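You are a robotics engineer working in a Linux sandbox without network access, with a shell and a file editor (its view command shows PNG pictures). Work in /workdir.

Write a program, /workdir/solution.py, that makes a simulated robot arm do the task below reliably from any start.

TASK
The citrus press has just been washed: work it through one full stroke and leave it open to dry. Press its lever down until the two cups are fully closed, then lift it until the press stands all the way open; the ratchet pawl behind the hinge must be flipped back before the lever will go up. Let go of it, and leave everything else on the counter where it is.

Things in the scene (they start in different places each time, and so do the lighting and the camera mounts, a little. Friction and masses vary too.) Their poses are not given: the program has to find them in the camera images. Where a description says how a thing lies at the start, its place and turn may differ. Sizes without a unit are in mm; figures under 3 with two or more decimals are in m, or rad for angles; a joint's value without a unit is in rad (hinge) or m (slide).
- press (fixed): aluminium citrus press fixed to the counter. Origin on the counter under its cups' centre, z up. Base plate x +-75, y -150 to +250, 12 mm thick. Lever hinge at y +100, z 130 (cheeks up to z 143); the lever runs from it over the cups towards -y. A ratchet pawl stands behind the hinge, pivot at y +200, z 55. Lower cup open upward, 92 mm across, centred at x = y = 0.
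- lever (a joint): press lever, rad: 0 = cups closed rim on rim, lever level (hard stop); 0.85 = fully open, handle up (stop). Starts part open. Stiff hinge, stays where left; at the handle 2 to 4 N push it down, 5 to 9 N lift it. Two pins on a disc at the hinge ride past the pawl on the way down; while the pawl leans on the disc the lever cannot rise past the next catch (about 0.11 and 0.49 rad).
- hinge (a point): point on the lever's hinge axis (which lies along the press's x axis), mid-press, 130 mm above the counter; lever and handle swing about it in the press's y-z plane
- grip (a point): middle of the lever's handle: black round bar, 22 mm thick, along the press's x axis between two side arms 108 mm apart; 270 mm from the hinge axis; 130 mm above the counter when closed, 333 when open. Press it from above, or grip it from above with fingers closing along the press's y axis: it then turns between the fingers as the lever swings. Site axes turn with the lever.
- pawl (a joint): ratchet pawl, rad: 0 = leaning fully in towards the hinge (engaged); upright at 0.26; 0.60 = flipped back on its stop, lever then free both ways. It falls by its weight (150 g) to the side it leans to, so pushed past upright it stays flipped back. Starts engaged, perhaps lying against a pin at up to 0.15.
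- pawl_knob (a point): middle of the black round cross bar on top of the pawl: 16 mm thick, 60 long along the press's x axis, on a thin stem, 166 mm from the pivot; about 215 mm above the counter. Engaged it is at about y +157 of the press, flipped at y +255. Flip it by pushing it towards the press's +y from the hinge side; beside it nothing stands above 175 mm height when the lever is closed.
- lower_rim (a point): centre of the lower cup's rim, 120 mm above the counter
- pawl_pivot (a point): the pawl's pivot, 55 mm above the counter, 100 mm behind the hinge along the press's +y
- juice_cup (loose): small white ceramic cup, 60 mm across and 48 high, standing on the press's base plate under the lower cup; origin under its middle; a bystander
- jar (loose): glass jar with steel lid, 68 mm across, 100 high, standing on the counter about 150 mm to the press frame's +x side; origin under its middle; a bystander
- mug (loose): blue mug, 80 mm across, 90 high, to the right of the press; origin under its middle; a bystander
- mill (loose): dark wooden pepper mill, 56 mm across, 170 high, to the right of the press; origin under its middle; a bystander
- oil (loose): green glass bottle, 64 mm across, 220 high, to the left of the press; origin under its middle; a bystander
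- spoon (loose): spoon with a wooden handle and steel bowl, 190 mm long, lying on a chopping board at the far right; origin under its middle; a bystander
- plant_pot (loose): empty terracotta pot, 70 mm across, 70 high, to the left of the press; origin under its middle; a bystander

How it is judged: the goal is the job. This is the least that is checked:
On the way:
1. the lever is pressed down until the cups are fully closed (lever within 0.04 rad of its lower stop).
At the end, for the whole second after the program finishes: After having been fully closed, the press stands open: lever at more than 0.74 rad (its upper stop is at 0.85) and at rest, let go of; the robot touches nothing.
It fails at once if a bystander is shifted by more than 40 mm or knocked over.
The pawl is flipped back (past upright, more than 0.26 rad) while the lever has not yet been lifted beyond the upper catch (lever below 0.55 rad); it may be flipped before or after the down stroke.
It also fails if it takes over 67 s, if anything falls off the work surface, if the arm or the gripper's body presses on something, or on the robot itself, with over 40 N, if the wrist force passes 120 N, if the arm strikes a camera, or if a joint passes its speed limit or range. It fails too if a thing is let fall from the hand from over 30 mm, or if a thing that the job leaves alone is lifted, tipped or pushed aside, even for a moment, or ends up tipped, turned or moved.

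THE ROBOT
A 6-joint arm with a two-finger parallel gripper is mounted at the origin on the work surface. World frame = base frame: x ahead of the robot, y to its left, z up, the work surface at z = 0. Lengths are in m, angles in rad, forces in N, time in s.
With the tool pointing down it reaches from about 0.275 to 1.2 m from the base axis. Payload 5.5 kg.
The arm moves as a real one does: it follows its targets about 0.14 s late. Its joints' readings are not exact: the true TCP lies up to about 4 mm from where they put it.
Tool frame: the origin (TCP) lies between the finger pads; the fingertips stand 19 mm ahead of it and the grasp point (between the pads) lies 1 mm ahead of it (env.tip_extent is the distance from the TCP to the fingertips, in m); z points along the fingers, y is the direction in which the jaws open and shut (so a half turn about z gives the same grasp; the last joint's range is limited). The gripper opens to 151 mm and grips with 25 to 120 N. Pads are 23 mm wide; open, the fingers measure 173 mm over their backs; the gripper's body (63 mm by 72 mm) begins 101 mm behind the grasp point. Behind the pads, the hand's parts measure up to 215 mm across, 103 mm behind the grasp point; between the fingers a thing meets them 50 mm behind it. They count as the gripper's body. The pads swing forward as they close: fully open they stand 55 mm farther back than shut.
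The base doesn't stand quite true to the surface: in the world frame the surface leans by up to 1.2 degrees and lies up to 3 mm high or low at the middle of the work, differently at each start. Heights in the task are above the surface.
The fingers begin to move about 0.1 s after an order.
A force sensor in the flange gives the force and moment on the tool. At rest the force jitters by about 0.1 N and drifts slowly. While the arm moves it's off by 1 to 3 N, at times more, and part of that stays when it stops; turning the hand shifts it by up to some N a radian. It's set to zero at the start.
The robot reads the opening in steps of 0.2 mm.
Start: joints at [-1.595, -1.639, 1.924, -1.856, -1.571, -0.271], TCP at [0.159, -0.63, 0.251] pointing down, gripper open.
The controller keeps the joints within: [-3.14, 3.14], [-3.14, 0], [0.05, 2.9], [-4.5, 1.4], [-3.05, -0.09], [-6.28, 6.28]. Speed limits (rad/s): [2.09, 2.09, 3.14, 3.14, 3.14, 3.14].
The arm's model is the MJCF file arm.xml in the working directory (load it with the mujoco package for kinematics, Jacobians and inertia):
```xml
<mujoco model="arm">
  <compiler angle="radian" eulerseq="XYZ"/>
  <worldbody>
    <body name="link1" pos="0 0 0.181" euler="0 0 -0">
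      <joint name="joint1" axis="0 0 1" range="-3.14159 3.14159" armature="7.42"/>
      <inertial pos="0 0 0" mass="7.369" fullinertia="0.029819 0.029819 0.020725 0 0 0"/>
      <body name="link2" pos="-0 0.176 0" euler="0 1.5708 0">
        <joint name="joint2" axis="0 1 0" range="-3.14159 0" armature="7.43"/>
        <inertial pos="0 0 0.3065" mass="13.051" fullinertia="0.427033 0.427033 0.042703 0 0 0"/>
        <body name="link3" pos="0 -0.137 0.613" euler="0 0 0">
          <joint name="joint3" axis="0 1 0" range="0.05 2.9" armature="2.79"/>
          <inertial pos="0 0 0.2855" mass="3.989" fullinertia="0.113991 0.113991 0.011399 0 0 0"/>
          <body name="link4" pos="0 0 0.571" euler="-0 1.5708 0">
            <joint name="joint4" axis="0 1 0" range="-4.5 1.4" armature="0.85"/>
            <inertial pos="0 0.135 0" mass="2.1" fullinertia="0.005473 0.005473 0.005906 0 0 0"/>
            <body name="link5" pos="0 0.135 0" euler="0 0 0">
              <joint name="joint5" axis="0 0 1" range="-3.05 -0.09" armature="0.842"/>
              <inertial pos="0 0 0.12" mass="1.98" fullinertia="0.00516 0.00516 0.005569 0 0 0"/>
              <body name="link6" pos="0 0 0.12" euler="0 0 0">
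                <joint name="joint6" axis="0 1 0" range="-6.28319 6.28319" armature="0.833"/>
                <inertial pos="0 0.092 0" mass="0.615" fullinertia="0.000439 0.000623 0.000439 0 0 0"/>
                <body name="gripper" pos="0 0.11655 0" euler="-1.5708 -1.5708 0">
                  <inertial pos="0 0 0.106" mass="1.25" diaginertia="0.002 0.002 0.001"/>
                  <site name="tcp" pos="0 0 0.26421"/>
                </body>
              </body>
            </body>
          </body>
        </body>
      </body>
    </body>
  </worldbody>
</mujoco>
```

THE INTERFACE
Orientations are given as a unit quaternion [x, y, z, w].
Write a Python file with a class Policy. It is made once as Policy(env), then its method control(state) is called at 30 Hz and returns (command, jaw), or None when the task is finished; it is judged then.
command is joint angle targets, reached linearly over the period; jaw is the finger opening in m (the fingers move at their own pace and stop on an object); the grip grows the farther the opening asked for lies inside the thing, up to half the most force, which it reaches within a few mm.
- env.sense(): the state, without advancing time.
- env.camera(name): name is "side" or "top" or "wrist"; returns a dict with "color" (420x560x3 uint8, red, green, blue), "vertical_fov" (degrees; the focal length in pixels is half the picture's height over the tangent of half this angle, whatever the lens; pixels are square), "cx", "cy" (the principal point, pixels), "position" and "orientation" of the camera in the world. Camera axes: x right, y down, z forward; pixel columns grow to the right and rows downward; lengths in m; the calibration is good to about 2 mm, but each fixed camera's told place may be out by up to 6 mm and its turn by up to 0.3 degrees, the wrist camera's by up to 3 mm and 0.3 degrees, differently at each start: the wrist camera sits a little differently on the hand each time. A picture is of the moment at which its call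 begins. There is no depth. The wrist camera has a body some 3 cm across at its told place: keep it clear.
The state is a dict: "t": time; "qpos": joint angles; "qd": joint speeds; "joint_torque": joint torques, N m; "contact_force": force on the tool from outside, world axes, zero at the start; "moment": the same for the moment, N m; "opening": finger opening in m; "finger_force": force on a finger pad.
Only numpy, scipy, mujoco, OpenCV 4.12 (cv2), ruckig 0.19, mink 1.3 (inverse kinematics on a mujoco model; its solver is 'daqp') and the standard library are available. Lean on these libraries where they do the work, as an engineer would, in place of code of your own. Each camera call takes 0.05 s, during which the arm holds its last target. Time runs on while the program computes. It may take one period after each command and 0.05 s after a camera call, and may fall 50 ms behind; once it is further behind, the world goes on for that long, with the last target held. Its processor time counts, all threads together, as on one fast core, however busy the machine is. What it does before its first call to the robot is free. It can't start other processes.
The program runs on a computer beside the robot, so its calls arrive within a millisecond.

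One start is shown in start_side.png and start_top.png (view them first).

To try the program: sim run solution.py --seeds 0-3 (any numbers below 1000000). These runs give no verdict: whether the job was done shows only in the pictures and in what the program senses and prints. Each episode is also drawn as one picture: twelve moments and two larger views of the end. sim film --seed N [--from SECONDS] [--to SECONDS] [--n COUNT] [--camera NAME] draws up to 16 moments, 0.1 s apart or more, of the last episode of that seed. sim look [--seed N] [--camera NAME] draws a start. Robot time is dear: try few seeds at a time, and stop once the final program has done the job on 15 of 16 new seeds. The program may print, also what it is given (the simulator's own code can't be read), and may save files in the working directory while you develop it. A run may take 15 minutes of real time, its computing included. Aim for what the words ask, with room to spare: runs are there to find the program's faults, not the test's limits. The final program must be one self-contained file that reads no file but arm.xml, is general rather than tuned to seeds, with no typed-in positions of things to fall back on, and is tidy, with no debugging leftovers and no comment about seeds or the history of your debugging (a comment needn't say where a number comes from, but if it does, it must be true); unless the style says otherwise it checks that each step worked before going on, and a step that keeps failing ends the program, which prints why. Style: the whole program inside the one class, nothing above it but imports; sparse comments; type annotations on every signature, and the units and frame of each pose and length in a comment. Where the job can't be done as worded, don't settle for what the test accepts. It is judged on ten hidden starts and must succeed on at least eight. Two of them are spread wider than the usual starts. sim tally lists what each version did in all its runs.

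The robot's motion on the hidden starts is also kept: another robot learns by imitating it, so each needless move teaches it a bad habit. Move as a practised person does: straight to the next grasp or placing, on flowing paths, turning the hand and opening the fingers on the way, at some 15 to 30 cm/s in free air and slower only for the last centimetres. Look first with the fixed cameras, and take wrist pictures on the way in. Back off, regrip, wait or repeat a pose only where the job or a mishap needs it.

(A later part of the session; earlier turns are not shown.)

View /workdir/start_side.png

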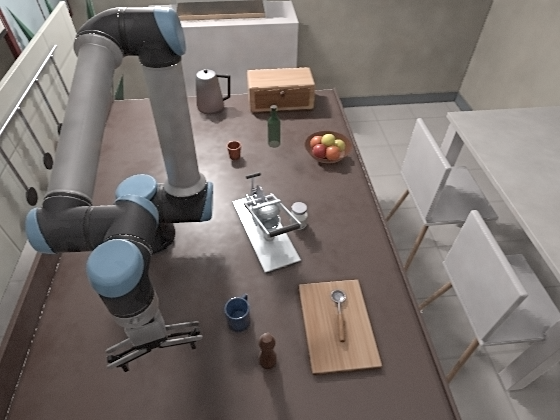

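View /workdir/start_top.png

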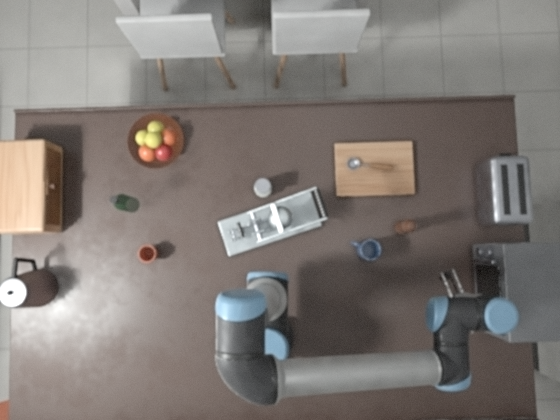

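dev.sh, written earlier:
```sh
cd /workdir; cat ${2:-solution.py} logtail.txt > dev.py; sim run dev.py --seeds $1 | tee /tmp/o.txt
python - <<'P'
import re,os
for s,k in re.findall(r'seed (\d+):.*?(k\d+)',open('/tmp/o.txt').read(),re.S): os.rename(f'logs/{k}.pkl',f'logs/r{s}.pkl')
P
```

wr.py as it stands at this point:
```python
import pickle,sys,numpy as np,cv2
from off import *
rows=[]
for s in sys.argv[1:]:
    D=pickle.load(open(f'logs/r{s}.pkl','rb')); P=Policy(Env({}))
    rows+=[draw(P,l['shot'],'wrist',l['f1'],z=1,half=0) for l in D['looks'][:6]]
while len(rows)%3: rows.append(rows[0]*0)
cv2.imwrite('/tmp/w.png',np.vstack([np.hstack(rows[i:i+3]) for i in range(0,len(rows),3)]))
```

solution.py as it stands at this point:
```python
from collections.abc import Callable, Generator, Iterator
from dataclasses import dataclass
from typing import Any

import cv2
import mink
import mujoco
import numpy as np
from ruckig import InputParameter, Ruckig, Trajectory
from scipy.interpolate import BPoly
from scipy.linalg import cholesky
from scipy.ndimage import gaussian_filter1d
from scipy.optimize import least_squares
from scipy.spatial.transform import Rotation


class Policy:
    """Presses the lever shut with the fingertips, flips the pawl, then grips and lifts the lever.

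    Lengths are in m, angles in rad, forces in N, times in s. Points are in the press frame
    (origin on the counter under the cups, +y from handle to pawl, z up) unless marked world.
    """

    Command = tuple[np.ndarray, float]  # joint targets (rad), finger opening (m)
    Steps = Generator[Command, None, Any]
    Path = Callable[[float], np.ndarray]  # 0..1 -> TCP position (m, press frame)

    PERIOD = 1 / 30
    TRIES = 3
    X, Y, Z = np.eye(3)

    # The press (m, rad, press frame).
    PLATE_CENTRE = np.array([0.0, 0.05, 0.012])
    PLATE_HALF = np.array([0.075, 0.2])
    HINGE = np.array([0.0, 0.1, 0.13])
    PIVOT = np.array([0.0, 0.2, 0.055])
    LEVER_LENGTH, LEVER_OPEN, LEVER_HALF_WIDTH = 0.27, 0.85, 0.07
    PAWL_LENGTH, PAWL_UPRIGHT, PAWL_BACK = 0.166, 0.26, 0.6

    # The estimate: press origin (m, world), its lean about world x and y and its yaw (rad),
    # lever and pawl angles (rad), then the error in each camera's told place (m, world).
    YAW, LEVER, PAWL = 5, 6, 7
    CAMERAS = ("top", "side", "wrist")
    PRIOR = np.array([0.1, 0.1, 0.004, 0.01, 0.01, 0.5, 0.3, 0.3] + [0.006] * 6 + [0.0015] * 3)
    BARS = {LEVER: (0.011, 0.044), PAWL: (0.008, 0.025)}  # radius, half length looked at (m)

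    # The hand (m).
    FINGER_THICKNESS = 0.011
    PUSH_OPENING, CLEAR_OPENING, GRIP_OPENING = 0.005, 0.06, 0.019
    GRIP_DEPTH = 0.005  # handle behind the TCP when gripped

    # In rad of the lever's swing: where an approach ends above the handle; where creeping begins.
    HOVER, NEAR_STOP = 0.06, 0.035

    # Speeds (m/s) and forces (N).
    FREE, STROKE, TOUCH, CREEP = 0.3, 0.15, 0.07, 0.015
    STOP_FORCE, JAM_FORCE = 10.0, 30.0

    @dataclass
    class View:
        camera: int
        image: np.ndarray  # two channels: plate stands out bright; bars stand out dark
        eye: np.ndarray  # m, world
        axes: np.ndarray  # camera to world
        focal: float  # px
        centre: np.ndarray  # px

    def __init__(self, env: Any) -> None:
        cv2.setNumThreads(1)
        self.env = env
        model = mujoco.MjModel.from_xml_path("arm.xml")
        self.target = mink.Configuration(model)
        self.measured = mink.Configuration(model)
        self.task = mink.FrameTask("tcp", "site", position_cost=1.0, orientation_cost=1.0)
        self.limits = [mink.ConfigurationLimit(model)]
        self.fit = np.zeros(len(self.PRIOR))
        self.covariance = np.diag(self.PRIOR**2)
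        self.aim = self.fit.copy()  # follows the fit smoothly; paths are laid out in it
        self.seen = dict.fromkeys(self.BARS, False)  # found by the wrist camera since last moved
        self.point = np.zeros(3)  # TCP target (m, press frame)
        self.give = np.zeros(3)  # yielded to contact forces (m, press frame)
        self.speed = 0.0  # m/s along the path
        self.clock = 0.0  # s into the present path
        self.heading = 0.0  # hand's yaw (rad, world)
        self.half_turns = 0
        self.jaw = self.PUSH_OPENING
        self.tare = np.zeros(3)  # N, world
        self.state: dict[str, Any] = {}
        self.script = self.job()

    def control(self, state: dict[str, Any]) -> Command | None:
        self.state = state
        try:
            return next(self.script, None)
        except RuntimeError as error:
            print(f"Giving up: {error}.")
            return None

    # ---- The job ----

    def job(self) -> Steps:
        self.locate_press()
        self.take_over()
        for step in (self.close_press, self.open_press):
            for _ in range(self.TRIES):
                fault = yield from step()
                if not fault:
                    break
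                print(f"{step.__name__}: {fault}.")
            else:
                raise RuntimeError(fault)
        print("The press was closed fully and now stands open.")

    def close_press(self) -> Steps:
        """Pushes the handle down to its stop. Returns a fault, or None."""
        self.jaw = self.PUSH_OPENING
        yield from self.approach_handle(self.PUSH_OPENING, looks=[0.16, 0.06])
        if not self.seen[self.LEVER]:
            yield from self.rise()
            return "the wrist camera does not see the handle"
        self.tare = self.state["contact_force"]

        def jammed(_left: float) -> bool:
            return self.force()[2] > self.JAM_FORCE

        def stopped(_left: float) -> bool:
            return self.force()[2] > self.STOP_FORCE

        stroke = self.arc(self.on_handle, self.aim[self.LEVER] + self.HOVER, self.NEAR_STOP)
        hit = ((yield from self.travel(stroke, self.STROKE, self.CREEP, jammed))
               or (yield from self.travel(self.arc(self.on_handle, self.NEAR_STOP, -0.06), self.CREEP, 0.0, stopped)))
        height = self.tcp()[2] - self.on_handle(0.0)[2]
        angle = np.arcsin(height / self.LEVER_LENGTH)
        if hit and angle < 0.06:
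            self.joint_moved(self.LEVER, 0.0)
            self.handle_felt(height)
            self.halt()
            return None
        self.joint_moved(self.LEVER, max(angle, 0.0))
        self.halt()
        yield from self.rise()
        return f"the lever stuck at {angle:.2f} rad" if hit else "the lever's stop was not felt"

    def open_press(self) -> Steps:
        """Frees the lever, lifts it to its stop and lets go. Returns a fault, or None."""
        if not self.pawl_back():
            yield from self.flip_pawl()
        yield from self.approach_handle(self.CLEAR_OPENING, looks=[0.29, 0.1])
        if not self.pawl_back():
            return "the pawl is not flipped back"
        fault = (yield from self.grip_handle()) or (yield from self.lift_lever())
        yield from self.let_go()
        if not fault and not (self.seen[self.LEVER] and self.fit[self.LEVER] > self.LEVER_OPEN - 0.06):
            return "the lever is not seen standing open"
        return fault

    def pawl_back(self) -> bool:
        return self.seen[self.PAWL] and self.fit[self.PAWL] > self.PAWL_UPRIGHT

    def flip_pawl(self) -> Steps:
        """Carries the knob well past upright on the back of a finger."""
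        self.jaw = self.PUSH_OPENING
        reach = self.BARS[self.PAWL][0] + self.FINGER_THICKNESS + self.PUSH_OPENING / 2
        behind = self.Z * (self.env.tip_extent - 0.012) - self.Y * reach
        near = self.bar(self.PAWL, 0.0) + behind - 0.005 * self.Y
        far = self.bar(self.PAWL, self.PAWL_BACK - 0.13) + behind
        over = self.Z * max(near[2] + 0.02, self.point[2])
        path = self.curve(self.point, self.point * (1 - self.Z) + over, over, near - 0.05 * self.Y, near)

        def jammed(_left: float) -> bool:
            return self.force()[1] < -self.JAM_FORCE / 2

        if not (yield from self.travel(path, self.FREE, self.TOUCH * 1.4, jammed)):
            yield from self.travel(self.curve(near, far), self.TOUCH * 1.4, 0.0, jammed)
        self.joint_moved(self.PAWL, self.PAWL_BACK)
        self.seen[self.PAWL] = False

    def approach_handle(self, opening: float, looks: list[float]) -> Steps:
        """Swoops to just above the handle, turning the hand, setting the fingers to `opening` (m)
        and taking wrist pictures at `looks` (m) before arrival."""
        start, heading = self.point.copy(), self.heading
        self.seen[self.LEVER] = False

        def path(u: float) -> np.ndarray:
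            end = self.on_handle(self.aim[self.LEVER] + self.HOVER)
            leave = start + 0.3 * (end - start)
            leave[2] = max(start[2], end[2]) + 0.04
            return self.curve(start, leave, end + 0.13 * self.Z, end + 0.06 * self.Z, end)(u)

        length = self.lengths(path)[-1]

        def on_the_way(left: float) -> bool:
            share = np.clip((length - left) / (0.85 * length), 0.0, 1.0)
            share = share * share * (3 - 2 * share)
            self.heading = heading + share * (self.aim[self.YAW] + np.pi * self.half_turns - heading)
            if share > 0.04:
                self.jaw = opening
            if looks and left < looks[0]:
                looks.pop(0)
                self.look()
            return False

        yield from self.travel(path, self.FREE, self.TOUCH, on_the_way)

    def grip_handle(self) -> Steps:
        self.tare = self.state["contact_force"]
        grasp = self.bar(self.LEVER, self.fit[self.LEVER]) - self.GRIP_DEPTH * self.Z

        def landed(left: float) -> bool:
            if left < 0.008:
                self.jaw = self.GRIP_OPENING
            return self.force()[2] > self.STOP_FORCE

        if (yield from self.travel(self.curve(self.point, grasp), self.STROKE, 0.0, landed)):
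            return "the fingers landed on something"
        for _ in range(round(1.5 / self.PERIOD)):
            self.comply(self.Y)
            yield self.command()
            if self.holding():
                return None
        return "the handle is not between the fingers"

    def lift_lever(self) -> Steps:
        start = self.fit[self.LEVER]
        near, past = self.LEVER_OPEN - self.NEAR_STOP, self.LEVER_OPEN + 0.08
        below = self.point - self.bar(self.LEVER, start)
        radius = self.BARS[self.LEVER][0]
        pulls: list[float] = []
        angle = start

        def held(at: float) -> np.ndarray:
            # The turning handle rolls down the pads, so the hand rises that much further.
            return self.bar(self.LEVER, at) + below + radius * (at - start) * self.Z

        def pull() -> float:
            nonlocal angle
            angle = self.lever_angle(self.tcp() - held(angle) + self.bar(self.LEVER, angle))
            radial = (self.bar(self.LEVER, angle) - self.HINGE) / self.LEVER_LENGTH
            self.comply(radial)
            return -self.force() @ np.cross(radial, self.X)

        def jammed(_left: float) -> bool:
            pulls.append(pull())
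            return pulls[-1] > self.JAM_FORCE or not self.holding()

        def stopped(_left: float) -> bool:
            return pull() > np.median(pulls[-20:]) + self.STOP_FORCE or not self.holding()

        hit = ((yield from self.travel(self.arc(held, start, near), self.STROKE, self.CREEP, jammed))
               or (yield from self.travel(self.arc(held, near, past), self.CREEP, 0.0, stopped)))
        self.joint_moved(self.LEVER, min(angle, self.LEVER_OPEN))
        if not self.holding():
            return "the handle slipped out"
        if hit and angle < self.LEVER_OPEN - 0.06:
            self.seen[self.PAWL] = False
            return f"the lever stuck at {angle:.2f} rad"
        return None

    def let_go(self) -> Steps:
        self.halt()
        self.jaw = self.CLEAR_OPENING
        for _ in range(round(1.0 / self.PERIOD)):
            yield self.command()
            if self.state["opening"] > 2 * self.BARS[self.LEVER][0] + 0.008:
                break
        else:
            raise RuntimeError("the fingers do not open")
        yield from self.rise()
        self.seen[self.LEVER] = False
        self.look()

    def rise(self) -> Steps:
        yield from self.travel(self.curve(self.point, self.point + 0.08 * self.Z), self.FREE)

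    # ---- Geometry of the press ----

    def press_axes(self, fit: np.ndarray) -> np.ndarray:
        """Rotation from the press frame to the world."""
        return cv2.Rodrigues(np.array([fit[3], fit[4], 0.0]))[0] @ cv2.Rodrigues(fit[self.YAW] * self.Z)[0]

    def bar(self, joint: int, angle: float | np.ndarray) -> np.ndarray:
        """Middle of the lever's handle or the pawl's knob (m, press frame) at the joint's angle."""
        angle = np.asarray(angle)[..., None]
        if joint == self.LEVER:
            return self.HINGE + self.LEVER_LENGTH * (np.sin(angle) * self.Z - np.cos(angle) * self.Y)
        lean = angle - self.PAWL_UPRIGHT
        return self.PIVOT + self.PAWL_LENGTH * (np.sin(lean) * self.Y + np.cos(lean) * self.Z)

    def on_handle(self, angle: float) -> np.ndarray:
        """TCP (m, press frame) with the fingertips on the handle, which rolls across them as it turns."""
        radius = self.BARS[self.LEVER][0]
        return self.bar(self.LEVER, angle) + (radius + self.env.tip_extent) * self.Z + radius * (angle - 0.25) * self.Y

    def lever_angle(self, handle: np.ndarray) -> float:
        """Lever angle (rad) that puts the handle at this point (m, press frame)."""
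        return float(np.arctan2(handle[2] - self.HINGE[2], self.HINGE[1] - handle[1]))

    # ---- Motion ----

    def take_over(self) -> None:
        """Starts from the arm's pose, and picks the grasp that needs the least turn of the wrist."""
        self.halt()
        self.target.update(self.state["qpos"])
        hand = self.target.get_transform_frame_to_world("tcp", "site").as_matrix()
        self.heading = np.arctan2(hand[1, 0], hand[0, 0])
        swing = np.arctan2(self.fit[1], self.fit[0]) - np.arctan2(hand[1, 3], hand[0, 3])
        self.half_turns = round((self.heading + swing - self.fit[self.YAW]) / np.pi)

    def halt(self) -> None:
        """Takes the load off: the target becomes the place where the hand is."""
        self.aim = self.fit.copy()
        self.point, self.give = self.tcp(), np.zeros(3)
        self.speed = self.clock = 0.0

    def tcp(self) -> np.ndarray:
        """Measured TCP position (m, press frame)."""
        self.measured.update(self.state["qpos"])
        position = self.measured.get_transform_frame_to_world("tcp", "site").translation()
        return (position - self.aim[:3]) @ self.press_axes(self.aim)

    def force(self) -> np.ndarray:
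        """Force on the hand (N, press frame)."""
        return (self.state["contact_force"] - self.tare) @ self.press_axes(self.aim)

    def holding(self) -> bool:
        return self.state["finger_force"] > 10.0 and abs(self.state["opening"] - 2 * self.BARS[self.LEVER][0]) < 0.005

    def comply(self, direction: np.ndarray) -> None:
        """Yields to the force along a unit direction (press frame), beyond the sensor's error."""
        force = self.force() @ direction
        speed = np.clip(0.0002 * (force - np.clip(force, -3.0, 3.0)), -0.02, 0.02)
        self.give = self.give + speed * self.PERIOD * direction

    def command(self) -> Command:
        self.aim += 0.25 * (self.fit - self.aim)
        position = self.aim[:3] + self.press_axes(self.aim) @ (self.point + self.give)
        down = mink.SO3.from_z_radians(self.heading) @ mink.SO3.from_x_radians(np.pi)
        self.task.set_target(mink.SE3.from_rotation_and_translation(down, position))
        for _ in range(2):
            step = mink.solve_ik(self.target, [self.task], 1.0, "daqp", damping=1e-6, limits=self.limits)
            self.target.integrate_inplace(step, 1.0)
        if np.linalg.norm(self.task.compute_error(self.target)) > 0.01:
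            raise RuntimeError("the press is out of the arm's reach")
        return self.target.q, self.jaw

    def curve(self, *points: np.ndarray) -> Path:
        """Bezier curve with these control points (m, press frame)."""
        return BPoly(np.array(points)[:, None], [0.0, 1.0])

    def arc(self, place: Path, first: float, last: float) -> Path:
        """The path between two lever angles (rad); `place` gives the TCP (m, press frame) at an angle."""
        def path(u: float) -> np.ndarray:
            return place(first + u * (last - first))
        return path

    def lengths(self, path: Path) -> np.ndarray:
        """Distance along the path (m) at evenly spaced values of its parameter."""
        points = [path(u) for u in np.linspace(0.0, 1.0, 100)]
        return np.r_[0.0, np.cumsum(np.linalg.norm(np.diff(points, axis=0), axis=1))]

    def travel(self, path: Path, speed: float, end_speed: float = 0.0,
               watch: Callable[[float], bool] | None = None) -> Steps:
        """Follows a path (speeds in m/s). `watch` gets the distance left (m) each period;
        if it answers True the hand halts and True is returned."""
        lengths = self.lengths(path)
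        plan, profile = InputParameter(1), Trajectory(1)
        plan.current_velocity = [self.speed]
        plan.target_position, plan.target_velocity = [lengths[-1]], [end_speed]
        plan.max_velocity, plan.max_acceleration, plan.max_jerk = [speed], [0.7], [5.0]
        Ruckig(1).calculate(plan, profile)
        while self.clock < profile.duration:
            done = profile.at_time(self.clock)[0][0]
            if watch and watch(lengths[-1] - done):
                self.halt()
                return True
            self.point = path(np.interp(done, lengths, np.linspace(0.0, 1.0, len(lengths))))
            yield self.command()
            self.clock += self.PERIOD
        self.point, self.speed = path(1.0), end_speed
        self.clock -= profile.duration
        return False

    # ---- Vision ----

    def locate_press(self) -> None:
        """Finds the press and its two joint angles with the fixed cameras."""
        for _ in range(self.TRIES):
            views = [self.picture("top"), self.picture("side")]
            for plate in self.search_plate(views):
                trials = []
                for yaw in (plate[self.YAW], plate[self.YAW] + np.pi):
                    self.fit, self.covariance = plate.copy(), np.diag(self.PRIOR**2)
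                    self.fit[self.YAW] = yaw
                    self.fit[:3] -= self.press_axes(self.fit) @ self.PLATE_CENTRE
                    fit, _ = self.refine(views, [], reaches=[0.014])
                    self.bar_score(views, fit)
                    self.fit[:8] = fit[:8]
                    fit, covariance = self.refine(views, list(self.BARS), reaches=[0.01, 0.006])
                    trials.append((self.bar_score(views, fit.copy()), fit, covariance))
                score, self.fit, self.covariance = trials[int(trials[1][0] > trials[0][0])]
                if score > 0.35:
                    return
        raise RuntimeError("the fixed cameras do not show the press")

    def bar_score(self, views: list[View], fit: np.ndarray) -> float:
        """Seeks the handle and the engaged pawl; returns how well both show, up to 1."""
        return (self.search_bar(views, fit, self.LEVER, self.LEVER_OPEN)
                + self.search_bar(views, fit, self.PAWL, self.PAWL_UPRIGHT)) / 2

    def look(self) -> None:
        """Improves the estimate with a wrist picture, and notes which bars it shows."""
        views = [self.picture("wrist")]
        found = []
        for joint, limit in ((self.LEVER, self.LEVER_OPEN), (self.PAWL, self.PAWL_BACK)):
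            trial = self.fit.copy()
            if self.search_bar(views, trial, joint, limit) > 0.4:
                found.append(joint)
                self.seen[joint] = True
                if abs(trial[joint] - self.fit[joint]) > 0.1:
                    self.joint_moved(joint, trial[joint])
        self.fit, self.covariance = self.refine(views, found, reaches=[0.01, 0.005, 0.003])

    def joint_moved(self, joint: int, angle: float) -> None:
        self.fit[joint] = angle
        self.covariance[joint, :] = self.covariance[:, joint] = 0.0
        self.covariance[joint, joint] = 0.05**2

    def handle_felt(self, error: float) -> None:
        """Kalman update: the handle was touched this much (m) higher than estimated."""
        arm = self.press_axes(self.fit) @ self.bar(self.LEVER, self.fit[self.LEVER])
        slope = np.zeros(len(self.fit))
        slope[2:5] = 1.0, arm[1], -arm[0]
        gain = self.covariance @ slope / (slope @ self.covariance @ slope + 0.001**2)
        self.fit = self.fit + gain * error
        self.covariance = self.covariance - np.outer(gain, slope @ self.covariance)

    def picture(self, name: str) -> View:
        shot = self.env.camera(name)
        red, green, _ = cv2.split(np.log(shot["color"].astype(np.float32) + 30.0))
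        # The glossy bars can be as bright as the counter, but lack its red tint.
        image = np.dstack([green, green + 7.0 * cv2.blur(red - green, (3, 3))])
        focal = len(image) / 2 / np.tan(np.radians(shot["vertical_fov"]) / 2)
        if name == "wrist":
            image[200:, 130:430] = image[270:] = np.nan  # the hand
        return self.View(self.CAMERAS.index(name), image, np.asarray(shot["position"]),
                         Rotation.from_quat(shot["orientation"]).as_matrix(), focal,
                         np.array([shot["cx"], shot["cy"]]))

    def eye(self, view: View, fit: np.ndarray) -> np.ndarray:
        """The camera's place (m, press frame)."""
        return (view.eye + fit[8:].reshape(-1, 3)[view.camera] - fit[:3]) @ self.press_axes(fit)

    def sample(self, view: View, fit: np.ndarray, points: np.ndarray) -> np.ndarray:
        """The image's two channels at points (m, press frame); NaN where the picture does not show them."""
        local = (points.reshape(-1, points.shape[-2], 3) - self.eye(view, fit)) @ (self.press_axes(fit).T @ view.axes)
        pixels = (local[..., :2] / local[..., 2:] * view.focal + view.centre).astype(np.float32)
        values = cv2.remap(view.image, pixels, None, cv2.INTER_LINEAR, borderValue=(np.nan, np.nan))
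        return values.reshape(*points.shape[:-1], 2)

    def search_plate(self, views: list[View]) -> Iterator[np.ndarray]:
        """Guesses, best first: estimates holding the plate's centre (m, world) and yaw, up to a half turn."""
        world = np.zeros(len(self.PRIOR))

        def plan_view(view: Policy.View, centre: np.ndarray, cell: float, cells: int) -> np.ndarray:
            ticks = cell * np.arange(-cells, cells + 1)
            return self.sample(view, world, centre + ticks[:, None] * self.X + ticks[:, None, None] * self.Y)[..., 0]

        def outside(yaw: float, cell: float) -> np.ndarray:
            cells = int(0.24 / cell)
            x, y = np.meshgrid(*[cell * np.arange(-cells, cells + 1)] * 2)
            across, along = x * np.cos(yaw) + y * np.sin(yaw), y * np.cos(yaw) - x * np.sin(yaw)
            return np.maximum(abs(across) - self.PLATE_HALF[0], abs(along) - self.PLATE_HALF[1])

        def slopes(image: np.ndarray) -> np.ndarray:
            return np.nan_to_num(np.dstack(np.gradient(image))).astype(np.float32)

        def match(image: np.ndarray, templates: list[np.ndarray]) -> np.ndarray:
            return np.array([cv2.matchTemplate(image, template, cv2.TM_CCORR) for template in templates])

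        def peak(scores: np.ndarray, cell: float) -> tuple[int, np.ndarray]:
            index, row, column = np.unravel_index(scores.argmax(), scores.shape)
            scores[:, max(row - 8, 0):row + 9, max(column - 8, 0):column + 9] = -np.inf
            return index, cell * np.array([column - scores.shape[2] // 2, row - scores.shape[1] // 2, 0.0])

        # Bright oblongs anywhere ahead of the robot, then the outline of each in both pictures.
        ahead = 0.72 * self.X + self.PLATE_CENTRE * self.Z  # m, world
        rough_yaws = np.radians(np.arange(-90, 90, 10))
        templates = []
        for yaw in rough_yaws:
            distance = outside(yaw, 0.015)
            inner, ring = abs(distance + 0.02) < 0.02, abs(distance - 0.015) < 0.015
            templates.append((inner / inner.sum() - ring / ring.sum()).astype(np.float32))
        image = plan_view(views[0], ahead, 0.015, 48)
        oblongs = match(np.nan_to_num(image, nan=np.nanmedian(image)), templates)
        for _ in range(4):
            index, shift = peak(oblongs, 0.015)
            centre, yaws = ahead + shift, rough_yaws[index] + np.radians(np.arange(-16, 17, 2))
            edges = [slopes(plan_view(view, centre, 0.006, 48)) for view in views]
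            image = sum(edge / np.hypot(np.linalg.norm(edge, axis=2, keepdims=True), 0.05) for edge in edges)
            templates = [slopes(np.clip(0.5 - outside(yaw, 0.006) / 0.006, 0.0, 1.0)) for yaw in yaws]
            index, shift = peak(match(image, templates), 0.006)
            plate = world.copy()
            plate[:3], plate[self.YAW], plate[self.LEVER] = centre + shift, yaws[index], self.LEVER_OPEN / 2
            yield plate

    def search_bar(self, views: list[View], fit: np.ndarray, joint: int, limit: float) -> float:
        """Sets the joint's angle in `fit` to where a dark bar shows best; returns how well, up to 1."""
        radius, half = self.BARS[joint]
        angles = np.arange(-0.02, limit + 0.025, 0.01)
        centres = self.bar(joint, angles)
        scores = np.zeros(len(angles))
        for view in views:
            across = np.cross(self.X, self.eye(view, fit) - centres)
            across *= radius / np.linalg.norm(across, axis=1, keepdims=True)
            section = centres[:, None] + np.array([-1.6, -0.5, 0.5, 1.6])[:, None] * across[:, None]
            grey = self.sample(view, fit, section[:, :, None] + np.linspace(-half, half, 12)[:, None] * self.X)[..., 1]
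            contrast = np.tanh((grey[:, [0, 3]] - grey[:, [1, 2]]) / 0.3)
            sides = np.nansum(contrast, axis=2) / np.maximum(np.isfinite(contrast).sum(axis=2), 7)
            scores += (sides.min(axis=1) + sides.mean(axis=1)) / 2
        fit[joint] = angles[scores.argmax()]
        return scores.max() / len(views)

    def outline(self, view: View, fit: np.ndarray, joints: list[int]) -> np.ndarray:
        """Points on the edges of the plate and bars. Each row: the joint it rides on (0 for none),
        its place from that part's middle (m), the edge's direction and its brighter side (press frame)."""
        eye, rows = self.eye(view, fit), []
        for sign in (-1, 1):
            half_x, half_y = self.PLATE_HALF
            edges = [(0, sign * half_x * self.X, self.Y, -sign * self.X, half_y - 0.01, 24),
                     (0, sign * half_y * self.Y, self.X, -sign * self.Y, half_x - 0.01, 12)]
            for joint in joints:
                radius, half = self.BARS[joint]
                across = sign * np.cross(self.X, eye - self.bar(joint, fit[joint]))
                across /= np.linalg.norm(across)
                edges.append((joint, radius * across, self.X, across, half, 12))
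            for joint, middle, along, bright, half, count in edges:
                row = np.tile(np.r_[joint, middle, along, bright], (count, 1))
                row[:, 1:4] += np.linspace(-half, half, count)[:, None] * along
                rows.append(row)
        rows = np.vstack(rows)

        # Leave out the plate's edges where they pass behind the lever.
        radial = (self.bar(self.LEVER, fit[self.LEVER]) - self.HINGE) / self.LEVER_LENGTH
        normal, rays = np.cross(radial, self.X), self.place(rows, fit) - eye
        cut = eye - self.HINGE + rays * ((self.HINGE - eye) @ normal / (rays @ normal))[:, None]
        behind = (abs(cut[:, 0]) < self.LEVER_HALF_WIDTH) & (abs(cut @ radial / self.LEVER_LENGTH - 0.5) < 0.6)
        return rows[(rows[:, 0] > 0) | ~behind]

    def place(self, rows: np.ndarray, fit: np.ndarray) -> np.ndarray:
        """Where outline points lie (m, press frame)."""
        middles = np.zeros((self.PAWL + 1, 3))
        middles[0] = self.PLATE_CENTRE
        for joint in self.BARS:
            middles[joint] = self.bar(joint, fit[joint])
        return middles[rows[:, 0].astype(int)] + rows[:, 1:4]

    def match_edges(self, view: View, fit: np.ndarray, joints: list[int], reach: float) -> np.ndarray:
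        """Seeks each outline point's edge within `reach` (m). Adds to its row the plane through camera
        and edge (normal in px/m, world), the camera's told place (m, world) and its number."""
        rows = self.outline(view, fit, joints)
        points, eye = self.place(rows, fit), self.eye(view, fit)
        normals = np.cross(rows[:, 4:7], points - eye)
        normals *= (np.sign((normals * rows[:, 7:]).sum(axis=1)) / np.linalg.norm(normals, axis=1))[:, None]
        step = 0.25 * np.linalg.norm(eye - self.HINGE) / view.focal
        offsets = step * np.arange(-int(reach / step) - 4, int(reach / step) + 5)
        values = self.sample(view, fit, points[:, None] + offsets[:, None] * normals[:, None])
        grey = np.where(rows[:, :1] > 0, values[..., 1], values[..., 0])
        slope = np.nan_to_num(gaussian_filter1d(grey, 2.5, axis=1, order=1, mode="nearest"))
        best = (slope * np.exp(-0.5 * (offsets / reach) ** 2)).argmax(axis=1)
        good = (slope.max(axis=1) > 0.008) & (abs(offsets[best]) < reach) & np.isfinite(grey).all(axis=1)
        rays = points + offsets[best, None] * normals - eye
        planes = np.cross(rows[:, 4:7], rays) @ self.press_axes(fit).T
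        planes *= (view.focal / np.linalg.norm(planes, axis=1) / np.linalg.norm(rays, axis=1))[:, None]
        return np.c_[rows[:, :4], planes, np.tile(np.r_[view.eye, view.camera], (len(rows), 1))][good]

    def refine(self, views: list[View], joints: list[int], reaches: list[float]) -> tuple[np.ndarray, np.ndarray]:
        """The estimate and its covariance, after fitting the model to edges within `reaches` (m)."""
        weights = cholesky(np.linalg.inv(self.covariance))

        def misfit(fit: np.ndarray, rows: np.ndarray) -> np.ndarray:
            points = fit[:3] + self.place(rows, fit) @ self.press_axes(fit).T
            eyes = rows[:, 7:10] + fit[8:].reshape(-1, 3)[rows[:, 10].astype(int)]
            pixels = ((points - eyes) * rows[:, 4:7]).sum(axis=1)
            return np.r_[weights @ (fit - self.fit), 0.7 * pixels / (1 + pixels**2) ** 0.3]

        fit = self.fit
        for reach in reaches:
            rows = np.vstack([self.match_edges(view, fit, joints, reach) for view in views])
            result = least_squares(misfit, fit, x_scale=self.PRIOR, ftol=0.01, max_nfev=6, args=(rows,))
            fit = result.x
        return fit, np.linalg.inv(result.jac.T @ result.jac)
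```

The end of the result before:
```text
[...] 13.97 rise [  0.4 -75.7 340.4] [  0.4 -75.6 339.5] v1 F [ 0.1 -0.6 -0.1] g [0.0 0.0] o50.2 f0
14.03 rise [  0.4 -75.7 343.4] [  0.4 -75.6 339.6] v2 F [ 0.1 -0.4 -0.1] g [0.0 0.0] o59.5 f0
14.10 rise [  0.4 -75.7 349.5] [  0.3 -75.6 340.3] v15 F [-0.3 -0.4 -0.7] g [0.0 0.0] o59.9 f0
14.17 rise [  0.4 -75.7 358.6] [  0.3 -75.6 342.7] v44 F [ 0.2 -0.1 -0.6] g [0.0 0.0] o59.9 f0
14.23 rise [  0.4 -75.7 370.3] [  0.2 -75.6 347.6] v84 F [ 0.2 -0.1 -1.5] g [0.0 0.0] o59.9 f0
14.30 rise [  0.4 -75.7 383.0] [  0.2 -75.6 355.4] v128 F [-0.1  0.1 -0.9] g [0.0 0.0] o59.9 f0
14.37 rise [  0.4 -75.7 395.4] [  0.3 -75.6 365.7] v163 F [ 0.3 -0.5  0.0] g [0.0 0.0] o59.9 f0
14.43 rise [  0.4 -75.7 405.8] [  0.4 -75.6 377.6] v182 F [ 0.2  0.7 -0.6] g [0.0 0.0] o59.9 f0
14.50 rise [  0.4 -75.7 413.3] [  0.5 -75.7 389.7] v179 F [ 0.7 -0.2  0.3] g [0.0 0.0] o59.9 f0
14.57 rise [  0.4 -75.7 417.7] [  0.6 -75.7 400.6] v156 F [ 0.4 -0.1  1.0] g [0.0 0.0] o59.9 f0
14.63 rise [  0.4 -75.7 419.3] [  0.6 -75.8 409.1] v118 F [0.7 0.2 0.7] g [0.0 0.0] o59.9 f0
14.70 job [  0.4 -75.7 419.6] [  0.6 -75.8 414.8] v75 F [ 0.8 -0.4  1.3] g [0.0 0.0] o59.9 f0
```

```bash
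cd /workdir; python wr.py 6; sim film --seed 6 --from 9.8 --to 15 --n 12 --camera wrist
```

View /tmp/w.png

View /workdir/pics/film_22_6.png

```text
picture: /workdir/pics/part_0_6.png
```

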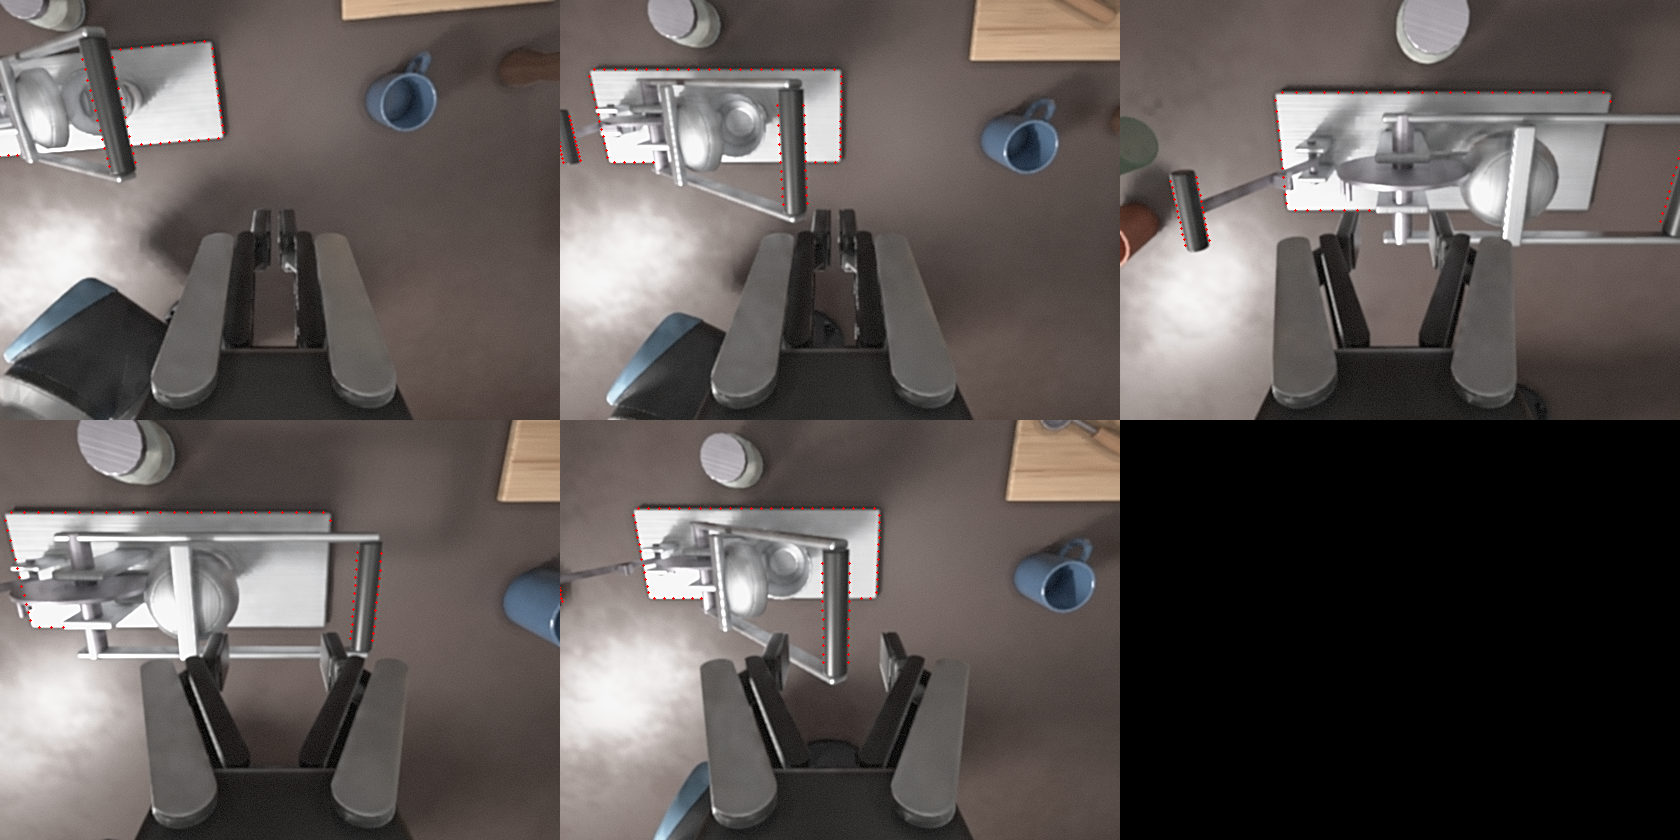

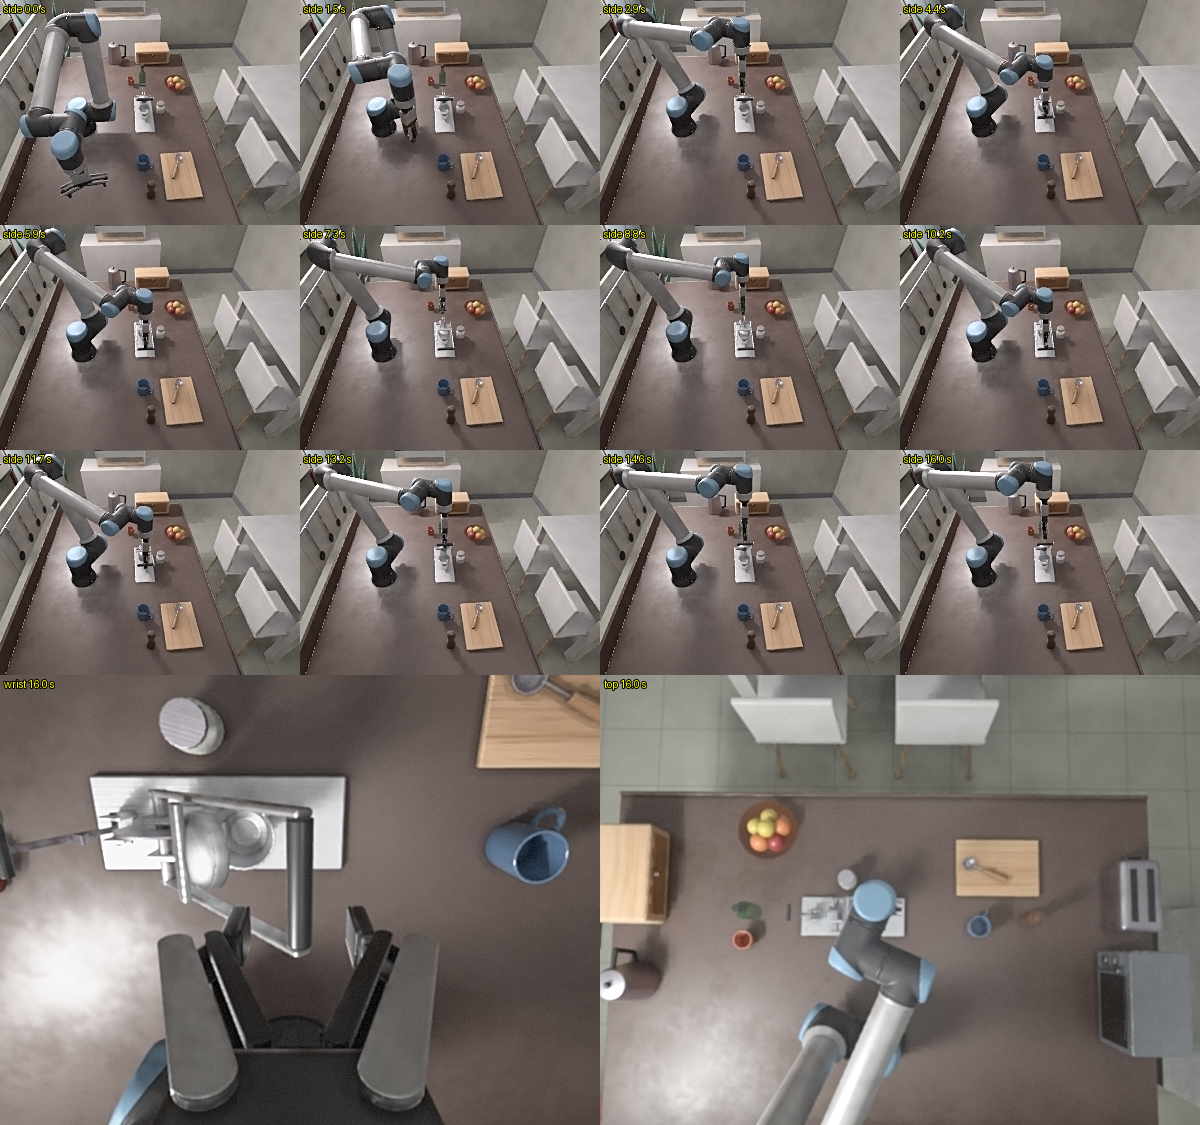

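```bash
cd /workdir; python - <<'E'
t=open('solution.py').read()
def rep(a,b):
    global t
    assert t.count(a)>=1,a
    t=t.replace(a,b)
rep('''        if not self.pawl_back():
            yield from self.flip_pawl()
''','''        if not self.pawl_flipped:
            yield from self.flip_pawl()
''')
rep('''        if not self.pawl_back():
            return''','''        self.pawl_flipped = self.fit[self.PAWL] > self.PAWL_UPRIGHT
        if not self.pawl_flipped:
            return''')
rep('''    def pawl_back(self) -> bool:
        return self.seen[self.PAWL] and self.fit[self.PAWL] > self.PAWL_UPRIGHT

''','')
rep('''self.PAWL_BACK)
        self.seen[self.PAWL] = False
''','''self.PAWL_BACK)
''')
rep("self.seen[self.PAWL] = False","self.pawl_flipped = False")
rep("        self.seen = dict.fromkeys(self.BARS, False)  # found by the wrist camera since last moved\n","        self.handle_seen = False  # in the latest wrist picture\n        self.pawl_flipped = False\n")
rep("        self.seen[self.LEVER] = False\n","")
rep("                self.seen[joint] = True\n","")
rep("self.seen[self.LEVER]","self.handle_seen")
rep("        self.fit, self.covariance = self.refine(views, found","        self.handle_seen = self.LEVER in found\n        self.fit, self.covariance = self.refine(views, found")
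rep("image[200:, 130:430] = image[270:] = np.nan","image[200:, 205:345] = image[226:, 135:420] = image[270:] = np.nan")
rep('''            if left < 0.008:
                self.jaw = self.GRIP_OPENING
''','''            if left < 0.012:
                self.jaw = self.NEAR_OPENING
''')
rep('''            self.comply(self.Y)
''','''            self.jaw = max(self.jaw - 0.04 * self.PERIOD, self.GRIP_OPENING)
            self.comply(self.Y)
            self.comply(self.Z)
''')
rep("            if self.holding():\n","            if self.holding() and self.jaw == self.GRIP_OPENING:\n")
rep("PUSH_OPENING, CLEAR_OPENING, GRIP_OPENING = 0.005, 0.06, 0.019","PUSH_OPENING, CLEAR_OPENING, NEAR_OPENING, GRIP_OPENING = 0.005, 0.055, 0.03, 0.019")
rep("0.3, 0.15, 0.07, 0.015","0.3, 0.16, 0.07, 0.02")
rep("self.point + 0.08 * self.Z","self.point + 0.07 * self.Z")
open('solution.py','w').write(t)
E
bash dev.sh 1-4 | cut -c1-170; cat > fing.py <<'E'
import pickle,sys,numpy as np,cv2,mink,mujoco
from scipy.spatial.transform import Rotation as R
c=mink.Configuration(mujoco.MjModel.from_xml_path('arm.xml'))
for s in sys.argv[1:]:
    D=pickle.load(open(f'logs/r{s}.pkl','rb')); out=[]
    for l in D['looks'][:2]:
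        st=[x for x in D['log'] if x['t']==l['t']][0]; c.update(st['qpos']); p=c.get_transform_frame_to_world('tcp','site').translation()
        sh=l['shot']; loc=(p-sh['position'])@R.from_quat(sh['orientation']).as_matrix(); u=loc[0]/loc[2]*357.3+sh['cx']
        g=np.log(sh['color'][212:262,:,1].astype(np.float32)+30); e=cv2.Sobel(g,cv2.CV_32F,1,0); k=int(round(u))
        r=cv2.matchTemplate(e[:,k-50:k+51],-e[:,k-36:k+37][:,::-1],cv2.TM_CCORR_NORMED)[0]
        out.append((np.round(loc*1e3,1),round((k+(r.argmax()-14)/2-u)*loc[2]/.3573,1),round(float(r.max()),2)))
    L=[x for x in D['log'] if x['ph']=='lift_lever']
    print(s,out,np.round(L[20]['give']*1e3,1) if L else '',np.round(L[20]['F'],1) if L else '')
E
python fing.py 0 1 2 3 4 6
```

```text
seed 1: ran (14.95 s)
  peaks (forces smoothed over 0.04 s; joint_speed as a share of its limit): {'wrist_N': 34.48, 'joint_speed': 0.33}
  printed:
    look 2.3 [ 0.509  0.086 -0.002 -0.002  0.    -0.105  0.434 -0.001] -> [ 0.512  0.084 -0.002 -0.003  0.001 -0.104  0.436  0.   ] [0.8, 0.0] 0.056
    look 2.68 [ 0.512  0.084 -0.002 -0.003  0.001 -0.104  0.436  0.   ] -> [ 0.512  0.084 -0.002 -0.002  0.002 -0.101  0.435 -0.   ] [0.96, 0.0] 0.063
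    moved 4.6 6 0.0 [-6.7  5.7 19.4]
    felt 2.8
    moved 7.13 7 0.6 [-0.2  0.5  1.4]
    look 7.93 [ 0.512  0.084 -0.    -0.006  0.002 -0.101  0.     0.6  ] -> [ 0.511  0.083 -0.001 -0.01   0.003 -0.101 -0.     0.61 ] [0.21, 0.99] 0.067
    look 8.62 [ 0.511  0.083 -0.001 -0.01   0.003 -0.101 -0.     0.61 ] -> [ 0.511  0.083 -0.    -0.008  0.004 -0.102  0.008  0.609] [0.98, 0.0] 0.067
    moved 12.6 6 0.85 [ 16.9 -16.3 -11.2]
    look 13.6 [ 0.511  0.083 -0.    -0.008  0.004 -0.102  0.85   0.609] -> [ 0.511  0.083 -0.    -0.008  0.005 -0.102  0.844  0.61 ] [0.78, 0.05] 0.066
    The press was closed fully and now stands open.
    k36285763
seed 2: ran (15.18 s)
  peaks (forces smoothed over 0.04 s; joint_speed as a share of its limit): {'wrist_N': 33.41, 'joint_speed': 0.28}
  printed:
    look 2.13 [ 0.531 -0.023  0.001  0.01   0.002  0.082  0.535  0.071] -> [ 0.524 -0.028  0.     0.009  0.002  0.079  0.532  0.07 ] [0.89, 0.0] 0.077
    look 2.52 [ 0.524 -0.028  0.     0.009  0.002  0.079  0.532  0.07 ] -> [ 0.523 -0.028 -0.002  0.007  0.002  0.08   0.532  0.071] [0.9, 0.0] 0.081
    moved 4.63 6 0.0 [-4.1  6.  21.4]
    felt 2.4
    moved 7.17 7 0.6 [ 0.2 -0.3  1.4]
    look 7.97 [ 0.523 -0.028 -0.     0.004  0.002  0.08   0.     0.6  ] -> [ 0.522 -0.028 -0.     0.003 -0.003  0.08  -0.     0.601] [0.24, 0.98] 0.052
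    look 8.65 [ 0.522 -0.028 -0.     0.003 -0.003  0.08  -0.     0.601] -> [ 0.522 -0.029 -0.     0.004 -0.006  0.079  0.021  0.602] [0.88, 0.0] 0.067
    moved 12.83 6 0.85 [ -6.  -22.3 -11.4]
    look 13.83 [ 0.522 -0.029 -0.     0.004 -0.006  0.079  0.85   0.602] -> [ 0.522 -0.029 -0.     0.004 -0.007  0.079  0.842  0.602] [0.93, 0.05] 0.066
    The press was closed fully and now stands open.
    k33554395
seed 3: ran (14.68 s, 0.07 s of it while the program computed)
  peaks (forces smoothed over 0.04 s; joint_speed as a share of its limit): {'wrist_N': 39.98, 'joint_speed': 0.31}
  printed:
    look 2.1 [ 0.454 -0.008 -0.002 -0.005 -0.002  0.343  0.347 -0.013] -> [ 0.453 -0.004 -0.003 -0.005 -0.003  0.344  0.345 -0.013] [0.85, 0.0] 0.068
    look 2.48 [ 0.453 -0.004 -0.003 -0.005 -0.003  0.344  0.345 -0.013] -> [ 0.453 -0.004 -0.004 -0.005 -0.004  0.342  0.344 -0.013] [0.91, 0.0] 0.062
    moved 4.3 6 0.0 [ 1.6  3.2 10.4]
    felt 1.8
    moved 6.83 7 0.6 [-0.9  0.5  1.2]
    look 7.63 [ 0.453 -0.004 -0.003 -0.008 -0.005  0.342  0.     0.6  ] -> [ 0.452 -0.005 -0.003 -0.007 -0.008  0.341 -0.     0.606] [0.21, 0.98] 0.05
    look 8.32 [ 0.452 -0.005 -0.003 -0.007 -0.008  0.341 -0.     0.606] -> [ 0.452 -0.005 -0.003 -0.004 -0.009  0.339  0.004  0.604] [0.93, 0.0] 0.062
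    moved 12.33 6 0.85 [-30.7 -16.8 -10.4]
    look 13.33 [ 0.452 -0.005 -0.003 -0.004 -0.009  0.339  0.85   0.604] -> [ 0.452 -0.004 -0.003 -0.003 -0.011  0.339  0.847  0.604] [0.88, 0.08] 0.067
    The press was closed fully and now stands open.
    k31824928
seed 4: ran (15.17 s, 0.09 s of it while the program computed)
  peaks (forces smoothed over 0.04 s; joint_speed as a share of its limit): {'wrist_N': 31.59, 'joint_speed': 0.3}
  printed:
    look 2.36 [ 0.584  0.012 -0.001 -0.004  0.002 -0.497  0.558  0.09 ] -> [ 0.587  0.009 -0.001 -0.003  0.003 -0.493  0.564  0.094] [0.96, 0.0] 0.057
    look 2.74 [ 0.587  0.009 -0.001 -0.003  0.003 -0.493  0.564  0.094] -> [ 0.587  0.009 -0.001 -0.006  0.006 -0.492  0.561  0.092] [0.96, 0.0] 0.07
    moved 4.79 6 0.0 [-6.3  3.5 18.8]
    felt 4.7
    moved 7.33 7 0.6 [0.2 0.8 0.8]
    look 8.12 [ 0.587  0.008  0.002 -0.012  0.007 -0.491  0.     0.6  ] -> [ 0.587  0.008  0.002 -0.011  0.007 -0.492  0.     0.608] [0.21, 0.99] 0.049
    look 8.81 [ 0.587  0.008  0.002 -0.011  0.007 -0.492  0.     0.608] -> [ 0.587  0.008  0.002 -0.01   0.008 -0.492  0.002  0.609] [0.95, 0.0] 0.044
    moved 12.82 6 0.85 [  8.2 -18.6 -13.8]
    look 13.82 [ 0.587  0.008  0.002 -0.01   0.008 -0.492  0.85   0.609] -> [ 0.587  0.008  0.002 -0.01   0.009 -0.491  0.845  0.61 ] [0.82, 0.05] 0.074
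    The press was closed fully and now stands open.
    k35618286
seed 1 drawn, picture: /workdir/pics/film_26_1.png
seed 2 drawn, picture: /workdir/pics/film_26_2.png
seed 3 drawn, picture: /workdir/pics/film_26_3.png
seed 4 drawn, picture: /workdir/pics/film_26_4.png
4 run
0 [(array([ -2.7,  18.3, 224.9]), np.float64(1.9), 0.48), (array([ -2.7,  18.3, 224.9]), np.float64(1.9), 0.51)]  
1 [(array([ -2.7,  18.3, 224.9]), np.float64(-1.3), 0.41), (array([ -2.7,  18.3, 224.9]), np.float64(-1.3), 0.42)] [ 0.  -0.9  0.1] [  4.4 -11.2  -8.5]
2 [(array([ -2.7,  18.3, 224.9]), np.float64(1.9), 0.68), (array([ -2.7,  18.3, 224.9]), np.float64(1.9), 0.63)] [0.  0.8 0.2] [ 0.3 -9.2 -6.8]
3 [(array([ -2.7,  18.3, 224.9]), np.float64(1.2), 0.63), (array([ -2.7,  18.3, 224.9]), np.float64(0.9), 0.63)] [0.  0.9 0.2] [-5.  -3.5 -8.6]
4 [(array([ -2.7,  18.3, 224.9]), np.float64(1.2), 0.53), (array([ -2.7,  18.3, 224.9]), np.float64(1.2), 0.58)] [0.  0.6 0. ] [ 5.9 -1.  -9.9]
6 [(array([ -2.7,  18.3, 224.9]), np.float64(1.9), 0.39), (array([ -2.7,  18.3, 224.9]), np.float64(2.2), 0.46)] [ 0.   1.2 -0. ] [  5.7   0.  -10.1]
```

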